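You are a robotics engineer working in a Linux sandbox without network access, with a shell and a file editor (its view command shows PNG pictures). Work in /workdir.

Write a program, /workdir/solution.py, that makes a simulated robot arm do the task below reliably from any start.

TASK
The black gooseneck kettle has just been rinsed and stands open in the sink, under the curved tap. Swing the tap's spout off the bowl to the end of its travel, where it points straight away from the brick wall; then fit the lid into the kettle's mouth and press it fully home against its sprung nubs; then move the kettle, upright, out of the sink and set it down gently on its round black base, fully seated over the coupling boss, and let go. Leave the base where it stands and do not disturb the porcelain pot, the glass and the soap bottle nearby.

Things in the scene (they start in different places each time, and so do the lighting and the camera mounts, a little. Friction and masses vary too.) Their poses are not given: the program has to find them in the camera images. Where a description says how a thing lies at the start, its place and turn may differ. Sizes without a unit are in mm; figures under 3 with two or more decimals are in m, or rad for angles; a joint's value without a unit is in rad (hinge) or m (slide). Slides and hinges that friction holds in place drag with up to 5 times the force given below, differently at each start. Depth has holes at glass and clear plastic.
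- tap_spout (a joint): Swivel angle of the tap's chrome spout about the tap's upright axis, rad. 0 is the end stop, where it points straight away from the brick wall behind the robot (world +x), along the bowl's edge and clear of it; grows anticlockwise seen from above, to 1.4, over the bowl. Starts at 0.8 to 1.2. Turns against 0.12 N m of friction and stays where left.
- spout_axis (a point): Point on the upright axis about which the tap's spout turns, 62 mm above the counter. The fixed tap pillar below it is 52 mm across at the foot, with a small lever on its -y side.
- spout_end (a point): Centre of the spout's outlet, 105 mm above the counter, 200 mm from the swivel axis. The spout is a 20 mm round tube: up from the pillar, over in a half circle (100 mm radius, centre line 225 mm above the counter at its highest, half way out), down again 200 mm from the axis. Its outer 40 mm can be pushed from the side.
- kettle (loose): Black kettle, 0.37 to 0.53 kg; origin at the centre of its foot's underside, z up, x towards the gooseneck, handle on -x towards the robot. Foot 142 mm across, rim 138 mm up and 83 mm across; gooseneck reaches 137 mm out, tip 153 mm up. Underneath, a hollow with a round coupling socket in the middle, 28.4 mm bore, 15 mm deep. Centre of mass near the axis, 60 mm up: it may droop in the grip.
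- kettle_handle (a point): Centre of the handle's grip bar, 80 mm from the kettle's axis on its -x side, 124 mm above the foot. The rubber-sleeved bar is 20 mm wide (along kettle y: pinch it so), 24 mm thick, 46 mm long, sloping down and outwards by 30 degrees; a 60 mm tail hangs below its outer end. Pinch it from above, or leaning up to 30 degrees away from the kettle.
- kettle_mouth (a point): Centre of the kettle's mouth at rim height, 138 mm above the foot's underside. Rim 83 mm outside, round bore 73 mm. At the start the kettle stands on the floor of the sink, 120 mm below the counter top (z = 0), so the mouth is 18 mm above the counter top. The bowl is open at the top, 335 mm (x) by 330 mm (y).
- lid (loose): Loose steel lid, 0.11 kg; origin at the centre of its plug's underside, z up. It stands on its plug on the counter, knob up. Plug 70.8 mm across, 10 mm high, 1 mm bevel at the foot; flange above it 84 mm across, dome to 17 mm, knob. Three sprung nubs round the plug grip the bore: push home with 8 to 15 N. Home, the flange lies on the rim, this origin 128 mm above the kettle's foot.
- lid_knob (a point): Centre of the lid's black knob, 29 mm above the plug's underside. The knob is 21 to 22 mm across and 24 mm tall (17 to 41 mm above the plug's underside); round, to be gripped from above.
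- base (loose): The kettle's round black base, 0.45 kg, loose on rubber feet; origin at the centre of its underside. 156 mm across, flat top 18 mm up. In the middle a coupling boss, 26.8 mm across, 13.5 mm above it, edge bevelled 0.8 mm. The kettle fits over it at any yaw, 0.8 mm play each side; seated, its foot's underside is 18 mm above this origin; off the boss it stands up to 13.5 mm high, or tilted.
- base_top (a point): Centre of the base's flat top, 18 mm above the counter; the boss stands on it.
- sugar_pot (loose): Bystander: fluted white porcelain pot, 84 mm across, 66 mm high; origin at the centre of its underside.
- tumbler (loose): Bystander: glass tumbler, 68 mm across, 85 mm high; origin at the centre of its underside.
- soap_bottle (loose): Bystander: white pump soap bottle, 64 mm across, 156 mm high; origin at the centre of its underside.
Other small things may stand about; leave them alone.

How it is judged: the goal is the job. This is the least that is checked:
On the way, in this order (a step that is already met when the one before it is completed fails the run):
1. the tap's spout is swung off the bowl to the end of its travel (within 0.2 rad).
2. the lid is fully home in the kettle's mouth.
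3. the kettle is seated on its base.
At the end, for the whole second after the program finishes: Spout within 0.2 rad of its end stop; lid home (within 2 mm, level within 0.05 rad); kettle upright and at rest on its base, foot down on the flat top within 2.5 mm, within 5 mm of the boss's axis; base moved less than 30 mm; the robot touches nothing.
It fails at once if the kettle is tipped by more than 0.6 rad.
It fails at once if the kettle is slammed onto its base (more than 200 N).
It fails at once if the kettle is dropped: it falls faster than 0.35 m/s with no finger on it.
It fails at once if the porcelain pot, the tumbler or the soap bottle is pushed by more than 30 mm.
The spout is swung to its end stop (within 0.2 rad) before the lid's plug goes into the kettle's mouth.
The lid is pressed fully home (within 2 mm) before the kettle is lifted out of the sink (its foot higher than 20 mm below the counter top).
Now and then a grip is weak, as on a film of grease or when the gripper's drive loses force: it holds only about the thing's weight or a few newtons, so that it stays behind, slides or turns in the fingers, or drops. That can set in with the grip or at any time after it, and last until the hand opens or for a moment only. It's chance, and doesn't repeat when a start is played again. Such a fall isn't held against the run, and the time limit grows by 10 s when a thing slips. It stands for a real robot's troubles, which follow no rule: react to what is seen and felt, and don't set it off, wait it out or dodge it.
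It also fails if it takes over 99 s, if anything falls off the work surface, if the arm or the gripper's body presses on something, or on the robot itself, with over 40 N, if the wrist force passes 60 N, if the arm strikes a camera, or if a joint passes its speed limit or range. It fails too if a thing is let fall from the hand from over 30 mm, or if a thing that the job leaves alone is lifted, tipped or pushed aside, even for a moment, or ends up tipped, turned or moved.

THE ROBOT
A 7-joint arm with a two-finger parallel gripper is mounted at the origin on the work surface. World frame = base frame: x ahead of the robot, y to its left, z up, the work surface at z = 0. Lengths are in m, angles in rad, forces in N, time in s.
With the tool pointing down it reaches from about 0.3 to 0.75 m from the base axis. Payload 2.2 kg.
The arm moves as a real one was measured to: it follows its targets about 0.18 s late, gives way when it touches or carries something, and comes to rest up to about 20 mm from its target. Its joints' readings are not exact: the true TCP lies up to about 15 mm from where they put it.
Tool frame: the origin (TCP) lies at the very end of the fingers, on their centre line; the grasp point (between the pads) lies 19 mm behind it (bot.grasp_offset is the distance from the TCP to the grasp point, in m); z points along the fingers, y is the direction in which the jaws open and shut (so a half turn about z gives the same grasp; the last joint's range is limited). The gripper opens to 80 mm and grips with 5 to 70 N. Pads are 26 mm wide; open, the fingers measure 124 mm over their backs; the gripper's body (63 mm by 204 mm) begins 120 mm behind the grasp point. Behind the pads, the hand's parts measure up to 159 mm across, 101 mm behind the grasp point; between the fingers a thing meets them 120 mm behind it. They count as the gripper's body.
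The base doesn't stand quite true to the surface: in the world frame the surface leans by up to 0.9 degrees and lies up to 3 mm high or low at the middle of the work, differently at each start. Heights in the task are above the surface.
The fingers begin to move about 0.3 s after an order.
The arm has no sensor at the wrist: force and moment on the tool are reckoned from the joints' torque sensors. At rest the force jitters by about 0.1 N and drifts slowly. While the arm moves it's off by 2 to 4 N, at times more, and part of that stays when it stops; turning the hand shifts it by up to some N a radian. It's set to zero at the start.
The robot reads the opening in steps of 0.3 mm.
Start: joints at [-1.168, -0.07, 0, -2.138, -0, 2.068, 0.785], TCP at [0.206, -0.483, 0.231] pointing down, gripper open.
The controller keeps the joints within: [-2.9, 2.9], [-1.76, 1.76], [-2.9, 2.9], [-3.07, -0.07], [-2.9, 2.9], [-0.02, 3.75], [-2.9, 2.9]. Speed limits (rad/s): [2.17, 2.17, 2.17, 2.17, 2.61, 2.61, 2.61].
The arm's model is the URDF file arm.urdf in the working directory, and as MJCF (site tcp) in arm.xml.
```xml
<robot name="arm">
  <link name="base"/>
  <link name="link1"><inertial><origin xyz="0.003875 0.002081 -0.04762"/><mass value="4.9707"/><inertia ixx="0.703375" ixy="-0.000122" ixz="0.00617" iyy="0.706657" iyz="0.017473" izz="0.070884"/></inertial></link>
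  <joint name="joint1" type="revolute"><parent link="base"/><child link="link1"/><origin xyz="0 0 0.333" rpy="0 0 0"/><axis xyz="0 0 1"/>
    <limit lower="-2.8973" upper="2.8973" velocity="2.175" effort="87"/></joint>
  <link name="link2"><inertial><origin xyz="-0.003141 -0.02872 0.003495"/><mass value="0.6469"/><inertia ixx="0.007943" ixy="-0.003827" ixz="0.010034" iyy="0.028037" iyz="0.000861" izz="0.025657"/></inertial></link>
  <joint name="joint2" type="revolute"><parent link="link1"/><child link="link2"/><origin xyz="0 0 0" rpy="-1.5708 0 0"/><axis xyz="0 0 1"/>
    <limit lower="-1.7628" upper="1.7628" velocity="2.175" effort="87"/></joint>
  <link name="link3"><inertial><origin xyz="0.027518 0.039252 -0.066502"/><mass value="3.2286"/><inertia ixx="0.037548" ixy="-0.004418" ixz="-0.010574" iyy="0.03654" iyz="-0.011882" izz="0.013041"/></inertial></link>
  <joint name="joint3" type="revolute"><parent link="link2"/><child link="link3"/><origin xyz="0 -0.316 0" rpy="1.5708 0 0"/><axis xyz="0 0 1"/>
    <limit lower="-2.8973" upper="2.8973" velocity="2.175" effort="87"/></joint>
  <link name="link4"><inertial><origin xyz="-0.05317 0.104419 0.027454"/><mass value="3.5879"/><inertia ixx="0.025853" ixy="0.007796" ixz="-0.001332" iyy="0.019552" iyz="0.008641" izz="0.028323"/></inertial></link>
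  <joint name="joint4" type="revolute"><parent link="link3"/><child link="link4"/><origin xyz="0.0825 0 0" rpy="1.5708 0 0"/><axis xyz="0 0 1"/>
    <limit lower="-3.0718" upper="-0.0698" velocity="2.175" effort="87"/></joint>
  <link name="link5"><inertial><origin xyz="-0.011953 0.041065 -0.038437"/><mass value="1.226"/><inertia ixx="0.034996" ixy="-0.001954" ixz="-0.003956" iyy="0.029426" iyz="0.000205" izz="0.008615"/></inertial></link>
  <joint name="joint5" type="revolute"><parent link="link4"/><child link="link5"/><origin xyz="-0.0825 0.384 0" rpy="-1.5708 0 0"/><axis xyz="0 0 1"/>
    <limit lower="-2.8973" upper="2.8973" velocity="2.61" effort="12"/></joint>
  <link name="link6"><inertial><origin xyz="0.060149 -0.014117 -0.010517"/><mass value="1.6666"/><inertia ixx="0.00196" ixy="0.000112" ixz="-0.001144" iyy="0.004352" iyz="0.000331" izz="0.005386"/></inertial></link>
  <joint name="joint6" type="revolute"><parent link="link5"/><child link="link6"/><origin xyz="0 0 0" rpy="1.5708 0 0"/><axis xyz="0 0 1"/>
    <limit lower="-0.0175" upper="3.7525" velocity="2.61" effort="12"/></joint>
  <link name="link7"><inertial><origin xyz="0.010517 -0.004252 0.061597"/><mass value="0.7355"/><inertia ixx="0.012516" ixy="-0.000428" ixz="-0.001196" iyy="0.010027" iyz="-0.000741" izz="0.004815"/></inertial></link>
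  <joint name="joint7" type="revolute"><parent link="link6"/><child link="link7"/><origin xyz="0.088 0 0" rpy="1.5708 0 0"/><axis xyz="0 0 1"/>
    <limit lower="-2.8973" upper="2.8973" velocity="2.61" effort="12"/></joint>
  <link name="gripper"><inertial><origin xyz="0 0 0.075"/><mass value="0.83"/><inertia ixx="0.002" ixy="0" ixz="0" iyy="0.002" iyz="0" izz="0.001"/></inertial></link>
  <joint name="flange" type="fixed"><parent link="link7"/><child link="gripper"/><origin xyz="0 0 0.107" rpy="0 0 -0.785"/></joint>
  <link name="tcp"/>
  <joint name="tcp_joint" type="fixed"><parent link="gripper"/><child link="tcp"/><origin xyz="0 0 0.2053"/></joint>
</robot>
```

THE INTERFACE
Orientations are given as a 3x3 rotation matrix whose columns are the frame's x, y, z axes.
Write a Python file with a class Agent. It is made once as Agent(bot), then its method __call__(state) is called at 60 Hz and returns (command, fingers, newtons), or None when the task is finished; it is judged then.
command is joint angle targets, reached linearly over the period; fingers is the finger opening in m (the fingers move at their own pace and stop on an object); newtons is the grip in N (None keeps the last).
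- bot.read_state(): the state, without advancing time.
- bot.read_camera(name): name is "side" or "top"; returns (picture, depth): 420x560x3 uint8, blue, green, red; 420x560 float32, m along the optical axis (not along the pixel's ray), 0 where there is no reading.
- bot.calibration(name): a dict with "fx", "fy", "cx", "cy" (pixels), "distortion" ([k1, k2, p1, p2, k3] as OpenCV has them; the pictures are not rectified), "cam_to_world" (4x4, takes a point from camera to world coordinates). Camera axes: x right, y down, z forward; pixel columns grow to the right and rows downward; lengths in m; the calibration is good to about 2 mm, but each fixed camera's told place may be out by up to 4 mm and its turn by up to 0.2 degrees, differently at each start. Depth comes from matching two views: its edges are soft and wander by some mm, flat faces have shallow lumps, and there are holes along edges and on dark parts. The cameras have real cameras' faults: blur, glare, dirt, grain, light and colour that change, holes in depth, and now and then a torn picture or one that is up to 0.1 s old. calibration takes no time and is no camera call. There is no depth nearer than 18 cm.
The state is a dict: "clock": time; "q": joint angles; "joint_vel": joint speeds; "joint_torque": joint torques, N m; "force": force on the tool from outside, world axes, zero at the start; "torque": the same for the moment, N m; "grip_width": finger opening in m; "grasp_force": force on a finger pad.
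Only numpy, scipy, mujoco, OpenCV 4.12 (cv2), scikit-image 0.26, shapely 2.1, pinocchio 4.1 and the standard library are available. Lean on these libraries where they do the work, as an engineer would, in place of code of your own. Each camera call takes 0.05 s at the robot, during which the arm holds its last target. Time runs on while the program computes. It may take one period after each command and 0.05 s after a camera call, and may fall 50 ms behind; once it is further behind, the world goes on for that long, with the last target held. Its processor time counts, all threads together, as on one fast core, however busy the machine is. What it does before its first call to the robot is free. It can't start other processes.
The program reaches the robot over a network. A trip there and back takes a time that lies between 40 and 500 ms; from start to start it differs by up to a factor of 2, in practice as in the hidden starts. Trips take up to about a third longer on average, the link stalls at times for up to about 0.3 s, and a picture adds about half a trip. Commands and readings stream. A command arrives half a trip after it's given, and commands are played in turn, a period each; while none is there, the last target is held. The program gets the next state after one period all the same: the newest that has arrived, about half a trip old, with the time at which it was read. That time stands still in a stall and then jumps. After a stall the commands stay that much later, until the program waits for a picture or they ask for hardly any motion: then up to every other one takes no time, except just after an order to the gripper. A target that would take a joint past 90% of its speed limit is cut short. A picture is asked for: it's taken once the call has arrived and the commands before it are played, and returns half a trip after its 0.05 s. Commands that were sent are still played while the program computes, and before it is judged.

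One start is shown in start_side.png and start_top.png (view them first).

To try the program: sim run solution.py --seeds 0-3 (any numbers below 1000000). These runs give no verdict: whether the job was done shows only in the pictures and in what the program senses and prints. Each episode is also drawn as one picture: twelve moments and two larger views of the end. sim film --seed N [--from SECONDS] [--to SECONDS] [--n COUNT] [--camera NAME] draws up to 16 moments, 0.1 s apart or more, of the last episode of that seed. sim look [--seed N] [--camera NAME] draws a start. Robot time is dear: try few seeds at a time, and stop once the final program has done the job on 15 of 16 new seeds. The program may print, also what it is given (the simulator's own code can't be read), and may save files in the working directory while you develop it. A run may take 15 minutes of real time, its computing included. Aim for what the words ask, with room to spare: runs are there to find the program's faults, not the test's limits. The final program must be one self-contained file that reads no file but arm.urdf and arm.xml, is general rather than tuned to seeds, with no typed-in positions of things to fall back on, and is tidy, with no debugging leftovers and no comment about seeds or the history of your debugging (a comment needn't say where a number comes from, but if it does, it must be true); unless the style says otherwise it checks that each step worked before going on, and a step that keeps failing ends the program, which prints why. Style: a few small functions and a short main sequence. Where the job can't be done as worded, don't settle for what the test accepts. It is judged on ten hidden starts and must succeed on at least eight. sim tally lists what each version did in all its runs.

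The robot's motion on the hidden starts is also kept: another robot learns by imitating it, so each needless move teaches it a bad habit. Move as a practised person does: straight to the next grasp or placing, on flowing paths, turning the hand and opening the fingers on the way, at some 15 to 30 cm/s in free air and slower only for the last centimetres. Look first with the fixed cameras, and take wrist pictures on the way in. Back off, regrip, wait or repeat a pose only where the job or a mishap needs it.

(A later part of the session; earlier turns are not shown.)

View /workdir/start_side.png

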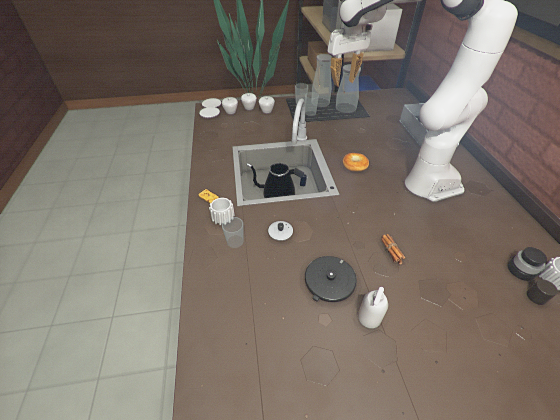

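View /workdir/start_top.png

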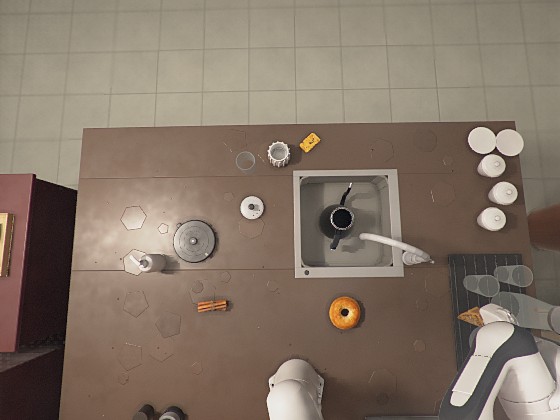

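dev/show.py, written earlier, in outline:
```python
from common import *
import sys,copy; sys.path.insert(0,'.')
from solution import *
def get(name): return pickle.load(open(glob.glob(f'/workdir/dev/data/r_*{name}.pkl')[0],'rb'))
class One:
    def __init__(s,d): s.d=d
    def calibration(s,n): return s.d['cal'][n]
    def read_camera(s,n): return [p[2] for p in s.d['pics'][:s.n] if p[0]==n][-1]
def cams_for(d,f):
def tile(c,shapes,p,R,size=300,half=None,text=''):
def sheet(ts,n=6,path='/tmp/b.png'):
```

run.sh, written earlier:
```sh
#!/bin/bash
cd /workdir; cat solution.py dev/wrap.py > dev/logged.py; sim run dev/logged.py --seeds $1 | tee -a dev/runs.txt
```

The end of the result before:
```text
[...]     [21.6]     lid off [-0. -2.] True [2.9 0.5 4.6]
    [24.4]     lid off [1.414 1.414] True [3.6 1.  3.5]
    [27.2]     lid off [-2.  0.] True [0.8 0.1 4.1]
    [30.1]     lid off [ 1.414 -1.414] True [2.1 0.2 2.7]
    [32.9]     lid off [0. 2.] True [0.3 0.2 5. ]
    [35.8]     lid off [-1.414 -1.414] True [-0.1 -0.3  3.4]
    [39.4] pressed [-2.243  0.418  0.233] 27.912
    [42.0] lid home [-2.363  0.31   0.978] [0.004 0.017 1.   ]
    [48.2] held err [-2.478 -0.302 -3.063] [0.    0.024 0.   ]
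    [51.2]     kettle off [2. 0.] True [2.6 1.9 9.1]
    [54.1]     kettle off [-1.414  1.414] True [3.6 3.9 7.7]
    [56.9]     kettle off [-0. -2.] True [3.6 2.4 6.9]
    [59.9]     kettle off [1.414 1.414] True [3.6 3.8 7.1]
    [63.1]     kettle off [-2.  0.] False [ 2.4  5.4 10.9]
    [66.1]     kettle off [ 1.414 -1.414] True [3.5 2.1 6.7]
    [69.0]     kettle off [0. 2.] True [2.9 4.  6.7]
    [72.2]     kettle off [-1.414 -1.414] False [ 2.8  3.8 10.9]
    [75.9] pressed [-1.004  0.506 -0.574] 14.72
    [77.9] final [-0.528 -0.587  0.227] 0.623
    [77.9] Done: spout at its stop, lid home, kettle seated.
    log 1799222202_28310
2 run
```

```bash
cd /workdir; cat > dev/v19.py <<'E'
from show import *
import copy
D=[];H=[]
for f in sorted(glob.glob('dev/data/r_*'))[2:]:
    if f[-9:-4] in('_8128','_8129','11352','11354','28309','28310'): continue
    d=pickle.load(open(f,'rb')); ff=[x for x in d['fits'] if x['shapes'][0][1]=='blue' and abs(x['p'][2]-.146)<1e-5 and len(x['shapes'])==1][-1]
    D.append(([copy.copy(c) for c in cams_for(d,ff)],ff['p']))
    ff=[x for x in d['fits'] if x['t']>1 and x['shapes'][0][1]=='blue' and abs(x['p'][2]-.008)<1e-4][0]; H.append(([copy.copy(c) for c in cams_for(d,ff)],ff['p']))
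for r,z in((.042,.010),(.0418,.008),(.0415,.007),(.0415,.005)):
    L=Shape([rings((r,z),(.042,.012))],'blue')
    a=[fit_outline(c,[L],p,UPRIGHT,[.004]*3) for c,p in D]; e=1e3*np.array([x.p-p for x,(c,p) in zip(a,D)])
    b=[fit_outline(c,[L,BODY],x.p,UPRIGHT,[.001]*3,[.04,.04,0]) for x,(c,p) in zip(a,D)]; g=1e3*np.array([x.p-LID_HOME*x.R[:,2]-p+LID_HOME*UP for x,(c,p) in zip(b,D)])
    h=[fit_outline(c,[L],p,UPRIGHT,[.004]*3) for c,p in H]; eh=1e3*np.array([x.p-p for x,(c,p) in zip(h,H)])
    print(r,z,'match',np.mean([x.match for x in a]).round(3),'lid',e.mean(0).round(2),e.std(0).round(2),'foot',g.mean(0).round(2),g.std(0).round(2),'| sink',np.mean([x.match for x in h]).round(3),eh.mean(0).round(2),eh.std(0).round(2))
print(g.round(1)[:,:2].tolist())
E
python dev/v19.py
```

```text
0.042 0.01 match 0.725 lid [-0.03 -0.82  0.13] [0.6  0.62 0.47] foot [-0.21  0.8   0.1 ] [1.24 1.34 0.53] | sink 0.682 [ 0.05  0.09 -0.13] [0.37 0.35 1.27]
0.0418 0.008 match 0.712 lid [-0.06 -0.99  0.99] [0.61 0.58 0.47] foot [0.05 1.54 0.93] [1.33 1.46 0.55] | sink 0.684 [0.01 0.19 1.09] [0.38 0.34 1.14]
0.0415 0.007 match 0.697 lid [-0.09 -1.12  1.18] [0.61 0.58 0.47] foot [0.19 1.77 1.11] [1.37 1.5  0.56] | sink 0.676 [-0.05  0.37  1.66] [0.38 0.33 1.08]
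0.0415 0.005 match 0.632 lid [-0.12 -1.28  2.51] [0.63 0.56 0.6 ] foot [0.77 2.8  2.27] [1.52 1.92 0.66] | sink 0.638 [-0.06  0.33  2.91] [0.39 0.3  0.84]
[[0.8, 1.7], [-0.4, 2.0], [-0.3, 4.0], [1.2, 2.7], [1.4, 2.4], [-1.9, -2.3], [0.3, 4.7], [1.6, 1.4], [0.8, 4.0], [0.5, 4.7], [4.1, 7.9], [-0.4, 2.9], [3.0, 1.7], [0.0, 3.2], [3.8, 2.0], [1.0, 2.1], [0.4, 1.3], [-1.4, 0.9], [1.0, 1.2], [-1.8, 5.0], [0.6, 4.4], [3.1, 3.1], [0.5, 1.7], [0.4, 4.5]]
```

```bash
cd /workdir && cat -n solution.py | sed -n 1,480p
```

```bash
cd /workdir && cat -n solution.py | sed -n 481,1000p
```

```bash
cd /workdir && cat dev/wrap.py dev/run.sh dev/expsearch.py; cat dev/show.py; cat dev/dry.py
```

```text
     1	"""Swing the tap's spout aside, press the lid into the kettle, set the kettle on its base.
     2	
     3	All poses are in the counter's frame: the world frame, levelled so that the counter is z = 0.
     4	Motions are generators that yield one robot command per control period.
     5	"""
     6	from collections import deque, namedtuple
     7	
     8	import cv2
     9	import mujoco
    10	import numpy as np
    11	from scipy import ndimage
    12	from scipy.optimize import least_squares
    13	from scipy.spatial.transform import Rotation
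    14	
    15	DT = 1 / 60
    16	UP = np.array([0.0, 0.0, 1.0])
    17	UPRIGHT = np.eye(3)
    18	ATTEMPTS = 4
    19	
    20	SINK_FLOOR = -0.120
    21	RIM = 0.138         # above the kettle's foot
    22	LID_HOME = 0.128    # the plug's underside above the kettle's foot
    23	PLUG = 0.010
    24	BASE_TOP = 0.018
    25	BOSS = 0.0135
    26	HANDLE = np.array([-0.080, 0.0, 0.124])
    27	KNOB = 0.029        # above the plug's underside
    28	LID_LEAN, HANDLE_LEAN = 0.45, 0.25  # the hand leans back, so that the top camera sees past it
    29	AJAR = 0.05         # finger opening round the knob and the handle
    30	GIVE = 0.006        # the arm touches lightly when its goal is this far into a thing
    31	FAST, CARRY, SLOW = 0.28, 0.22, 0.06
    32	
    33	# grip, weight and press are in N; a piece goes `depth` into its seat, and is in once within `slack` of it.
    34	Piece = namedtuple("Piece", "name grip weight press radius depth slack tilt tip")
    35	LID_PIECE = Piece("lid", 40, 1.1, 26, 0.035, PLUG, 0.008, 0.6, 0.12)
    36	KETTLE_PIECE = Piece("kettle", 70, 5.5, 0, 0.070, BOSS, 0.004, 0.25, 0.1)
    37	
    38	
    39	class Setback(Exception):
    40	    """A step did not work."""
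    41	
    42	
    43	class Slip(Exception):
    44	    """The grip gave way, and the arm has stopped."""
    45	
    46	
    47	def require(condition, why):
    48	    if not condition:
    49	        raise Setback(why)
    50	
    51	
    52	# ---------------------------------------------------------------- geometry
    53	
    54	def heading(angle):
    55	    return np.stack([np.cos(angle), np.sin(angle), np.zeros_like(angle)], -1)
    56	
    57	
    58	def turn(rotvec):
    59	    return cv2.Rodrigues(np.asarray(rotvec, float))[0]
    60	
    61	
    62	def rotvec(R):
    63	    return Rotation.from_matrix(R).as_rotvec()
    64	
    65	
    66	def compose(first, second):
    67	    """Poses are (position, rotation matrix) pairs."""
    68	    return first[0] + first[1] @ second[0], first[1] @ second[1]
    69	
    70	
    71	def invert(pose):
    72	    return -pose[1].T @ pose[0], pose[1].T
    73	
    74	
    75	def righted(R):
    76	    """The nearest upright orientation."""
    77	    return Rotation.align_vectors([UP], [R[:, 2]])[0].as_matrix() @ R
    78	
    79	
    80	def level(vector):
    81	    return vector * [1, 1, 0]
    82	
    83	
    84	def hand(yaw, lean=0.0):
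    85	    """Tool pointing down, jaws across the heading `yaw`, wrist leaning back from it."""
    86	    return turn(yaw * UP) @ turn([0, -lean, 0]) @ np.diag([1.0, -1.0, -1.0])
    87	
    88	
    89	def rings(*profile, count=72):
    90	    """Points on a body of revolution, given as (radius, height) pairs."""
    91	    around = heading(np.arange(count) * 2 * np.pi / count)
    92	    return np.vstack([radius * around + height * UP for radius, height in profile])
    93	
    94	
    95	def polyline(*corners, count=24):
    96	    """Points along a line in the xz plane, given as (x, z) corners."""
    97	    at = np.linspace(0, len(corners) - 1, count)
    98	    x, z = [np.interp(at, np.arange(len(corners)), c) for c in zip(*corners)]
    99	    return np.c_[x, 0 * x, z]
   100	
   101	
   102	Shape = namedtuple("Shape", "parts layer")  # convex point sets, and the layer they stand out in
   103	Fit = namedtuple("Fit", "p R match")
   104	LID = Shape([rings((0.042, 0.010), (0.042, 0.012))], "blue")
   105	BORE = Shape([rings((0.034, 0.0))], "dark")
   106	BASE = Shape([rings((0.077, 0.004), (0.077, 0.016))], "cool")
   107	BODY = Shape([rings((0.070, 0.002), (0.0695, 0.010), (0.038, 0.134)) - LID_HOME * UP], "dark")
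   108	GOOSENECK = polyline((0.078, 0.034), (0.092, 0.036), (0.103, 0.046), (0.107, 0.065),
   109	                     (0.107, 0.090), (0.109, 0.115), (0.115, 0.136))
   110	HANDLE_LINE = polyline((-0.060, 0.135), (-0.098, 0.113), (-0.100, 0.065))
   111	SPOUT = polyline((0, 0), (0, 0.06), *[(0.1 - 0.1 * np.cos(a), 0.125 + 0.1 * np.sin(a))
   112	                                      for a in np.linspace(0, np.pi, 9)], (0.2, 0.105), count=60)
   113	
   114	
   115	def fingers(opening):
   116	    """The two orange wedges, in the tool frame."""
   117	    section = [(0, 0), (0.002, 0), (0.031, -0.07), (0, -0.07)]
   118	    return Shape([np.array([(x, side * (opening / 2 + y), z) for x in (-0.013, 0.013) for y, z in section])
   119	                  for side in (-1, 1)], "warm")
   120	
   121	
   122	def hand_clearance(p, R, points):
   123	    """Least distance from the points to the fingers, the gripper's body and the wrist."""
   124	    local = (points - p) @ R
   125	    boxes = [(0.06, (0.013, 0.065, 0.06)), (0.17, (0.032, 0.102, 0.05)), (0.29, (0.055, 0.055, 0.07))]
   126	    return min(np.linalg.norm(np.maximum(abs(local + back * UP) - half, 0), axis=1).min(initial=1.0)
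   127	               for back, half in boxes)
   128	
   129	
   130	# ---------------------------------------------------------------- cameras
   131	
   132	def lookup(layer, uv, order=1):
   133	    return ndimage.map_coordinates(layer, [uv[..., 1], uv[..., 0]], order=order, mode="nearest")
   134	
   135	
   136	class Camera:
   137	    """A fixed camera and its latest picture."""
   138	
   139	    def __init__(self, bot, name):
   140	        c = bot.calibration(name)
   141	        self.bot, self.name, self.frames = bot, name, 2
   142	        self.K = np.array([[c["fx"], 0, c["cx"]], [0, c["fy"], c["cy"]], [0, 0, 1]])
   143	        self.distortion = np.array(c["distortion"], float)
   144	        pose = np.array(c["cam_to_world"], float)
   145	        self.R, self.origin = pose[:3, :3], pose[:3, 3]
   146	        pixels = np.dstack(np.meshgrid(np.arange(560.0), np.arange(420.0)))
   147	        flat = cv2.undistortPoints(pixels.reshape(-1, 1, 2), self.K, self.distortion)
   148	        self.rays = np.dstack([flat.reshape(420, 560, 2), np.ones((420, 560))]).astype("f4")
   149	
   150	    def shoot(self):
   151	        pictures, depths = zip(*[self.bot.read_camera(self.name) for _ in range(self.frames)])
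   152	        if len(pictures) > 1:  # the grainier the camera, the more frames are averaged
   153	            self.frames = min(1 + int(cv2.absdiff(*pictures[:2]).mean() / 9), 3)
   154	        blue, green, red = cv2.split(cv2.GaussianBlur(np.mean(pictures, 0, dtype="f4"), (0, 0), 0.6))
   155	        grey = (blue + green + red) / 3
   156	        warm = 100 * (red + green - 2 * blue) / (grey + 15)
   157	        self.layers = {"light": grey, "dark": -grey, "warm": warm, "cool": -warm, "blue": blue}
   158	        with np.errstate(invalid="ignore"):
   159	            self.depth = np.sum(depths, 0) / np.sum(np.array(depths) > 0, 0, dtype="f4")
   160	        self.nearest = cv2.erode(np.nan_to_num(self.depth, nan=9.0), np.ones((3, 3)))
   161	
   162	    def cloud(self):
   163	        return cv2.transform(self.rays * self.depth[..., None], np.c_[self.R, self.origin])
   164	
   165	    def project(self, points):
   166	        local = (points - self.origin) @ self.R
   167	        xy = local[..., :2] / local[..., 2:]
   168	        r2 = (xy**2).sum(-1, keepdims=True)
   169	        k1, k2, p1, p2, k3 = self.distortion
   170	        scale = 1 + r2 * (k1 + r2 * (k2 + r2 * k3)) + 2 * xy @ [[p2], [p1]]
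   171	        return (xy * scale + r2 * [p2, p1]) * self.K.diagonal()[:2] + self.K[:2, 2]
   172	
   173	    def sample(self, layer, points):
   174	        return lookup(layer, self.project(points))
   175	
   176	    def brightness(self, points):
   177	        return np.log(self.sample(self.layers["light"], points) + 10)
   178	
   179	    def sees(self, points):
   180	        return self.sample(self.nearest, points) > (points - self.origin) @ self.R[:, 2] - 0.045
   181	
   182	    def refer_to_counter(self):
   183	        """Level the camera's pose by the counter's plane; returns the turn and the drop this took."""
   184	        p = self.cloud()[::4, ::4].reshape(-1, 3).astype(float)
   185	        p = p[(np.hypot(p[:, 0], p[:, 1]) < 0.8) & (p[:, 0] > 0.15)]
   186	        terms, plane = np.c_[p[:, :2], np.ones(len(p))], np.zeros(3)
   187	        for band in (0.025, 0.012, 0.007, 0.006):
   188	            flat = abs(terms @ plane - p[:, 2]) < band
   189	            plane = np.linalg.lstsq(terms[flat], p[flat, 2], rcond=None)[0]
   190	        lean = np.array([-plane[1], plane[0], 0])
   191	        self.R, self.origin = turn(lean) @ self.R, turn(lean) @ self.origin - plane[2] * UP
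   192	        return np.r_[lean, plane[2]]
   193	
   194	
   195	# ---------------------------------------------------------------- fitting outlines
   196	
   197	STEP = 0.25
   198	ACROSS = np.arange(-10, 10 + STEP, STEP)  # pixels, along an outline's normal
   199	GUESSES = np.random.default_rng(0).uniform(-2, 2, (1500, 6))
   200	
   201	
   202	def silhouette(camera, points):
   203	    """Points one pixel apart round a convex part's outline, with their normals in the picture."""
   204	    uv = camera.project(points)
   205	    hull = cv2.convexHull(uv.astype("f4"), returnPoints=False).ravel()
   206	    loop = np.r_[hull, hull[0]]
   207	    sides = np.diff(uv[loop], axis=0)
   208	    lengths = np.linalg.norm(sides, axis=1)
   209	    run = np.r_[0, np.cumsum(lengths)]
   210	    along = np.arange(0.5, run[-1])
   211	    side = np.searchsorted(run, along) - 1
   212	    outline = np.stack([np.interp(along, run, x) for x in points[loop].T], 1)
   213	    return outline, sides[side, ::-1] * [1, -1] / lengths[side, None]
   214	
   215	
   216	def edge_profiles(camera, shape, p, R):
   217	    """For each visible outline point: edge strength across it, and pixels moved per unit of pose."""
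   218	    points, normals = map(np.vstack, zip(*[silhouette(camera, part @ R.T + p) for part in shape.parts]))
   219	    seen = camera.sees(points)
   220	    points, normals = points[seen], normals[seen]
   221	    uv = camera.project(points)
   222	    values = lookup(camera.layers[shape.layer], uv[:, None] + normals[:, None] * ACROSS[:, None])
   223	    strength = -ndimage.gaussian_filter1d(values, 0.4 / STEP, axis=1, order=1) / STEP
   224	    typical = np.median(strength[:, abs(ACROSS) < 4].max(1)) if seen.any() else 0
   225	    slide = ((camera.project(points + 1e-4 * np.eye(3)[:, None]) - uv) * normals).sum(-1).T / 1e-4
   226	    return strength / max(typical, 4.0), np.c_[slide, np.cross(points - p, slide)]
   227	
   228	
   229	def best_guess(strength, rows):
   230	    """The one of GUESSES that lands the outline on the most edges."""
   231	    votes = ndimage.gaussian_filter1d(np.tanh(np.maximum(strength, 0)), 0.5 / STEP, axis=1)
   232	    bins = np.clip((GUESSES @ rows.T - ACROSS[0]) / STEP + 0.5, 0, len(ACROSS) - 1).astype(int)
   233	    return GUESSES[votes[np.arange(len(rows)), bins].sum(1).argmax()]
   234	
   235	
   236	def nearest_edges(strength, window):
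   237	    """Each point's distance to the best edge within the window, and how far to trust that edge."""
   238	    peak = np.where(abs(ACROSS) <= window, strength, -np.inf).argmax(1)
   239	    before, top, after = [strength[np.arange(len(peak)), peak + k] for k in (-1, 0, 1)]
   240	    between = np.clip((after - before) / (4 * top - 2 * before - 2 * after + 1e-9), -1, 1)
   241	    return ACROSS[peak] + STEP * between, np.clip(top, 0, 1) ** 2 * (top >= np.maximum(before, after))
   242	
   243	
   244	def fit_outline(cameras, shapes, p, R, shift, tilt=(0, 0, 0)):
   245	    """The pose near (p, R) that puts the shapes' outlines on edges in the pictures.
   246	
   247	    shift and tilt are the errors to expect, along and about the counter's axes."""
   248	    spread, x = np.r_[shift, tilt], np.zeros(6)
   249	
   250	    def pose():
   251	        return p + (x * spread)[:3], turn((x * spread)[3:]) @ R
   252	
   253	    for window in (None, 2.0, 1.5, 1.25, 1.25):
   254	        found = [edge_profiles(camera, shape, *pose()) for camera in cameras for shape in shapes]
   255	        strength, rows = map(np.vstack, zip(*found))
   256	        rows = rows * spread
   257	        if len(rows) < 20:
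   258	            return Fit(p, R, 0.0)
   259	        if window is None:
   260	            x = best_guess(strength, rows)
   261	            continue
   262	        miss, trust = nearest_edges(strength, window)
   263	        change = np.zeros(6)
   264	        for _ in range(4):
   265	            weight = trust / (1 + ((miss - rows @ change) / 0.4) ** 2)
   266	            change = np.linalg.solve((rows.T * weight) @ rows + np.eye(6) / 2, rows.T @ (weight * miss) - x / 2)
   267	        x = x + change
   268	    return Fit(*pose(), weight.mean())
   269	
   270	
   271	# ---------------------------------------------------------------- finding things
   272	
   273	CELL = 0.004
   274	GRID = np.dstack(np.meshgrid(np.arange(0.2, 0.85, CELL), np.arange(-0.65, 0.65, CELL), [0.0], indexing="ij"))
   275	LID_RELIEF = [0, 0.008, 0.014, 0.038, 0.046, 0.056], [0.035, 0.035, 0.017, 0.012, 0, 0]
   276	BASE_RELIEF = [0, 0.012, 0.016, 0.074, 0.082, 0.096], [0.03, 0.03, 0.018, 0.018, 0, 0]
   277	
   278	
   279	def find_disc(cameras, relief, name, floors=(0.0,)):
   280	    """Where, on one of several floors, the depth best shows a round relief (radii, heights)."""
   281	    cells = round(relief[0][-1] / CELL)
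   282	    radius = CELL * np.hypot(*np.mgrid[-cells:cells + 1, -cells:cells + 1])
   283	    model, disc = np.interp(radius, *relief), radius <= relief[0][-1]
   284	    disc = disc / disc.sum()
   285	    misfit, cover = np.zeros((2, len(floors), *GRID.shape[:2]))
   286	    for camera in cameras:
   287	        heights = camera.cloud()[..., 2]
   288	        for k, floor in enumerate(floors):
   289	            height = camera.sample(heights, GRID + (floor + 0.016) * UP) - floor
   290	            seen = 1.0 * (height < 0.07)
   291	            height = seen * np.clip(np.nan_to_num(height), -0.003, 0.045)
   292	            misfit[k] += sum(cv2.filter2D(image, -1, disc * kernel)
   293	                             for image, kernel in ((height**2, 1), (height, -2 * model), (seen, model**2)))
   294	            cover[k] += cv2.filter2D(seen, -1, disc)
   295	    cost = (misfit + 0.2 * 0.015**2) / (cover + 0.2)  # what is hidden counts as a poor fit
   296	    print('disc', name, np.sqrt(cost.min()) * 1e3)
   297	    require(cost.min() < 0.009**2, f"the {name} is not to be seen")
   298	    k, row, column = np.unravel_index(cost.argmin(), cost.shape)
   299	    return GRID[row, column] + floors[k] * UP
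   300	
   301	
   302	def find_bowl(top):
   303	    height = top.sample(top.cloud()[..., 2], GRID)
   304	    sunk = ndimage.binary_closing((height < -0.03) & (height > SINK_FLOOR - 0.03), iterations=2)
   305	    labels, count = ndimage.label(ndimage.binary_opening(sunk, iterations=3))
   306	    require(count, "the sink is not to be seen")
   307	    cells = GRID[labels == np.bincount(labels[labels > 0]).argmax()]
   308	    return (cells.min(0) + cells.max(0)) / 2
   309	
   310	
   311	def spout_gaps(points, axis, angle):
   312	    offset = points - axis
   313	    along, across, above = offset @ heading(angle), offset @ heading(angle + np.pi / 2), offset[:, 2] - 0.125
   314	    return np.hypot(np.hypot(along - 0.1, np.maximum(above, 0)) - 0.1, across) - 0.008
   315	
   316	
   317	def tall_points(cameras, centre, reach):
   318	    points = np.vstack([camera.cloud().reshape(-1, 3) for camera in cameras])
   319	    points = points[(points[:, 2] > 0.11) & (points[:, 2] < 0.25)].astype(float)
   320	    return points[(abs(points - centre)[:, :2] < reach).all(1)]
   321	
   322	
   323	def find_tap(cameras, bowl):
   324	    """The foot of the spout's axis, and the spout's angle."""
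   325	    points = tall_points(cameras, bowl, (0.2, 0.28))
   326	    require((points[:, 2] > 0.2).sum() > 20, "the tap is not to be seen")
   327	    guess = np.median(points[points[:, 2] > 0.2], 0) - 0.1 * heading(1.0)
   328	    fit = least_squares(lambda x: spout_gaps(points, np.r_[x[:2], 0], x[2]), [*guess[:2], 1.0],
   329	                        loss="cauchy", f_scale=0.004, x_scale=[1, 1, 10])
   330	    return np.r_[fit.x[:2], 0], fit.x[2]
   331	
   332	
   333	def spout_angle(cameras, axis):
   334	    points = tall_points(cameras, axis, 0.22)
   335	    points = points[np.linalg.norm((points - axis)[:, :2], axis=1) > 0.06]
   336	    angles = np.arange(-0.1, 1.45, 0.02)
   337	    support = [np.exp(-(spout_gaps(points, axis, angle) / 0.006) ** 2).sum() for angle in angles]
   338	    require(max(support) > 20, "the spout is not to be seen")
   339	    return angles[np.argmax(support)]
   340	
   341	
   342	def find_mouth(cameras, bowl):
   343	    """The open kettle's mouth: a bright ring round a dark hole."""
   344	    places = GRID[(abs(GRID - bowl) < 0.11).all(-1)] + (SINK_FLOOR + RIM) * UP
   345	    score = 0
   346	    for camera in cameras:
   347	        ring, hole = [camera.brightness(places[:, None] + rings((r, 0), count=24)) for r in (0.039, 0.026)]
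   348	        score += np.minimum(ring - hole.mean(1, keepdims=True), 1).mean(1) - hole.mean(1)
   349	    return places[score.argmax()]
   350	
   351	
   352	def find_pin(camera, near):
   353	    """The bright pin in the middle of the boss."""
   354	    span = np.arange(-0.010, 0.010, 0.0002)
   355	    places = near + np.dstack(np.meshgrid(span, span, [BASE_TOP + BOSS])).reshape(-1, 3)
   356	    grey = camera.layers["light"]
   357	    spot = cv2.GaussianBlur(grey, (0, 0), 0.5) - cv2.GaussianBlur(grey, (0, 0), 2.5)
   358	    return places[lookup(spot, camera.project(places), order=3).argmax()]
   359	
   360	
   361	def kettle_facing(cameras, foot, tilted):
   362	    """The orientation, about the kettle's axis, that puts the gooseneck and the handle on dark lines."""
   363	    turns, score = tilted @ Rotation.from_rotvec(np.outer(np.arange(-1.5, 1.5, 0.01), UP)).as_matrix(), 0
   364	    for camera in cameras:
   365	        for line, beside in ((GOOSENECK, 0.010), (HANDLE_LINE, 0.017)):
   366	            points = foot + line @ turns.transpose(0, 2, 1)
   367	            aside = np.cross(np.gradient(points, axis=1), points - camera.origin)
   368	            aside *= beside / np.linalg.norm(aside, axis=2, keepdims=True)
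   369	            flanks = (camera.brightness(points + aside) + camera.brightness(points - aside)) / 2
   370	            score += (np.clip(flanks - camera.brightness(points), -0.6, 0.6) * camera.sees(points)).mean(1)
   371	    return turns[ndimage.gaussian_filter1d(score, 2).argmax()]
   372	
   373	
   374	def find_bystanders(top, bowl):
   375	    """Points on what stands on the counter; glass shows as a hole in the depth."""
   376	    cloud = top.cloud()[::2, ::2].reshape(-1, 3).astype(float)
   377	    holes = cv2.morphologyEx(np.isnan(top.depth).astype("f4"), cv2.MORPH_OPEN, np.ones((4, 4)))
   378	    glass = GRID[top.sample(holes, GRID + 0.045 * UP) > 0.5] + 0.085 * UP
   379	    points = np.vstack([cloud[(cloud[:, 2] > 0.045) & (cloud[:, 2] < 0.2)], glass])
   380	    reach = np.hypot(points[:, 0], points[:, 1])
   381	    return points[(reach > 0.2) & (reach < 0.9) & (abs(points - bowl)[:, :2] > 0.18).any(1)]
   382	
   383	
   384	class Scene:
   385	    """What the two cameras know. The top camera sets the frame; the side camera is tied to it."""
   386	
   387	    def __init__(self, bot):
   388	        self.cameras = self.top, self.side = Camera(bot, "top"), Camera(bot, "side")
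   389	
   390	    def survey(self):
   391	        for camera in self.cameras:
   392	            camera.shoot()
   393	        self.levelling = np.mean([camera.refer_to_counter() for camera in self.cameras], 0)
   394	        self.side_origin, self.landmarks = self.side.origin, []
   395	        self.bowl = find_bowl(self.top)
   396	        self.tap, self.spout = find_tap(self.cameras, self.bowl)
   397	        self.bystanders = find_bystanders(self.top, self.bowl)
   398	        base, lid = find_disc(self.cameras, BASE_RELIEF, "base"), find_disc(self.cameras, LID_RELIEF, "lid")
   399	        mouth = find_mouth(self.cameras, self.bowl)
   400	        self.lid = self.landmark([self.place(c, LID, lid, "lid") for c in self.cameras]), UPRIGHT
   401	        foot = self.landmark([self.place(c, BORE, mouth, "kettle") for c in self.cameras]) - RIM * UP
   402	        self.seat = self.landmark([find_pin(c, fit_outline([c], [BASE], base, UPRIGHT, [0.006, 0.006, 0]).p)
   403	                                   for c in self.cameras]) - BOSS * UP
   404	        self.focus(foot)
   405	        self.kettle = foot, kettle_facing(self.cameras, foot, UPRIGHT)
   406	
   407	    def place(self, camera, shape, near, name):
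   408	        fit = fit_outline([camera], [shape], near, UPRIGHT, [0.007, 0.007, 0])
   409	        require(fit.match > 0.3, f"the {name} is not to be seen")
   410	        return fit.p
   411	
   412	    def landmark(self, views):
   413	        self.landmarks.append(views)
   414	        return views[0]
   415	
   416	    def focus(self, point):
   417	        """Shift the side camera so that it agrees with the top one about the landmarks near a point."""
   418	        top, side = np.array(self.landmarks).transpose(1, 0, 2)
   419	        weights = 1 / (((top - point)[:, :2] ** 2).sum(1) + 0.07**2)
   420	        self.side.origin = self.side_origin + np.average(top - side, 0, weights)
   421	
   422	    def look(self, point):
   423	        self.focus(point)
   424	        for camera in self.cameras:
   425	            camera.shoot()
   426	
   427	    def measure(self, shape, name, *guesses):
   428	        """Fit from one (p, R, shift, tilt) guess after another, until one fits well."""
   429	        fits = []
   430	        for p, R, shift, tilt in guesses:
   431	            fits.append(fit_outline(self.cameras, [shape], p, R, [shift] * 3, [tilt, tilt, 0]))
   432	            if fits[-1].match > 0.55:
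   433	                break
   434	        best = max(fits, key=lambda fit: fit.match)
   435	        require(best.match > 0.2, f"the {name} is not where it should be")
   436	        return best.p, best.R
   437	
   438	    def measure_lid(self, p, R):
   439	        return self.measure(LID, "lid", (p, R, 0.006, 0.02), (p, R, 0.008, 0.15))
   440	
   441	    def measure_kettle(self, foot, R):
   442	        """The pose of the kettle with its lid on; it may have drooped about its handle."""
   443	        droops = [R @ turn([0, droop, 0]) for droop in (0, 0.2, 0.4, 0.6, 0.8)]
   444	        lid = self.measure(LID, "kettle", *[(foot + R @ HANDLE + D @ (LID_HOME * UP - HANDLE), D, 0.009, 0.06)
   445	                                            for D in droops])
   446	        fit = fit_outline(self.cameras, [LID, BODY], *lid, [0.001] * 3, [0.04, 0.04, 0])
   447	        return fit.p - LID_HOME * fit.R[:, 2], fit.R
   448	
   449	    def find_loose_lid(self):
   450	        """On the counter, on the kettle or in the sink; and the kettle again, if its mouth shows."""
   451	        near = find_disc(self.cameras, LID_RELIEF, "lid", (0.0, SINK_FLOOR + LID_HOME + PLUG / 2, SINK_FLOOR))
   452	        self.lid = self.measure_lid(near, UPRIGHT)
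   453	        mouth = fit_outline([self.top], [BORE], self.kettle[0] + RIM * UP, UPRIGHT, [0.006, 0.006, 0])
   454	        if mouth.match > 0.55:
   455	            self.kettle = mouth.p - RIM * UP, self.kettle[1]
   456	
   457	    def find_closed_kettle(self):
   458	        """In the sink, on the counter or on the base."""
   459	        floors = LID_HOME + np.array([SINK_FLOOR, 0, BASE_TOP + BOSS / 2])
   460	        lid = find_disc(self.cameras, LID_RELIEF, "kettle", floors)
   461	        foot, tilted = self.measure_kettle(lid - LID_HOME * UP, UPRIGHT)
   462	        self.kettle = foot, kettle_facing(self.cameras, foot, tilted)
   463	
   464	    def kettle_is_seated(self):
   465	        """Off the boss, the lid would be 13 mm or more aside or too high."""
   466	        home = self.seat + LID_HOME * UP
   467	        fit = fit_outline(self.cameras, [LID], home, UPRIGHT, [0.006] * 3)
   468	        print('final', 1e3 * (fit.p - home), fit.match)
   469	        return fit.match > 0.3 and (abs(fit.p - home) < [0.008, 0.008, 0.004]).all()
   470	
   471	
   472	# ---------------------------------------------------------------- the arm
   473	
   474	class Arm:
   475	    """Cartesian motion of a soft arm, with its joint friction and its load fed forward."""
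   476	
   477	    JOINT_STIFFNESS = np.diag([50.0, 40, 35, 45, 45, 50, 12])
   478	    TOOL_STIFFNESS = np.repeat([320.0, 19.0], 3)
   479	    FRICTION = np.array([0.54, 1.26, 0.63, 1.17, 1.0, 1.04, 0.5])
   480	    SAG = np.array([-0.2, -1.8, -0.1, 1.3, 0, 0, 0])
```

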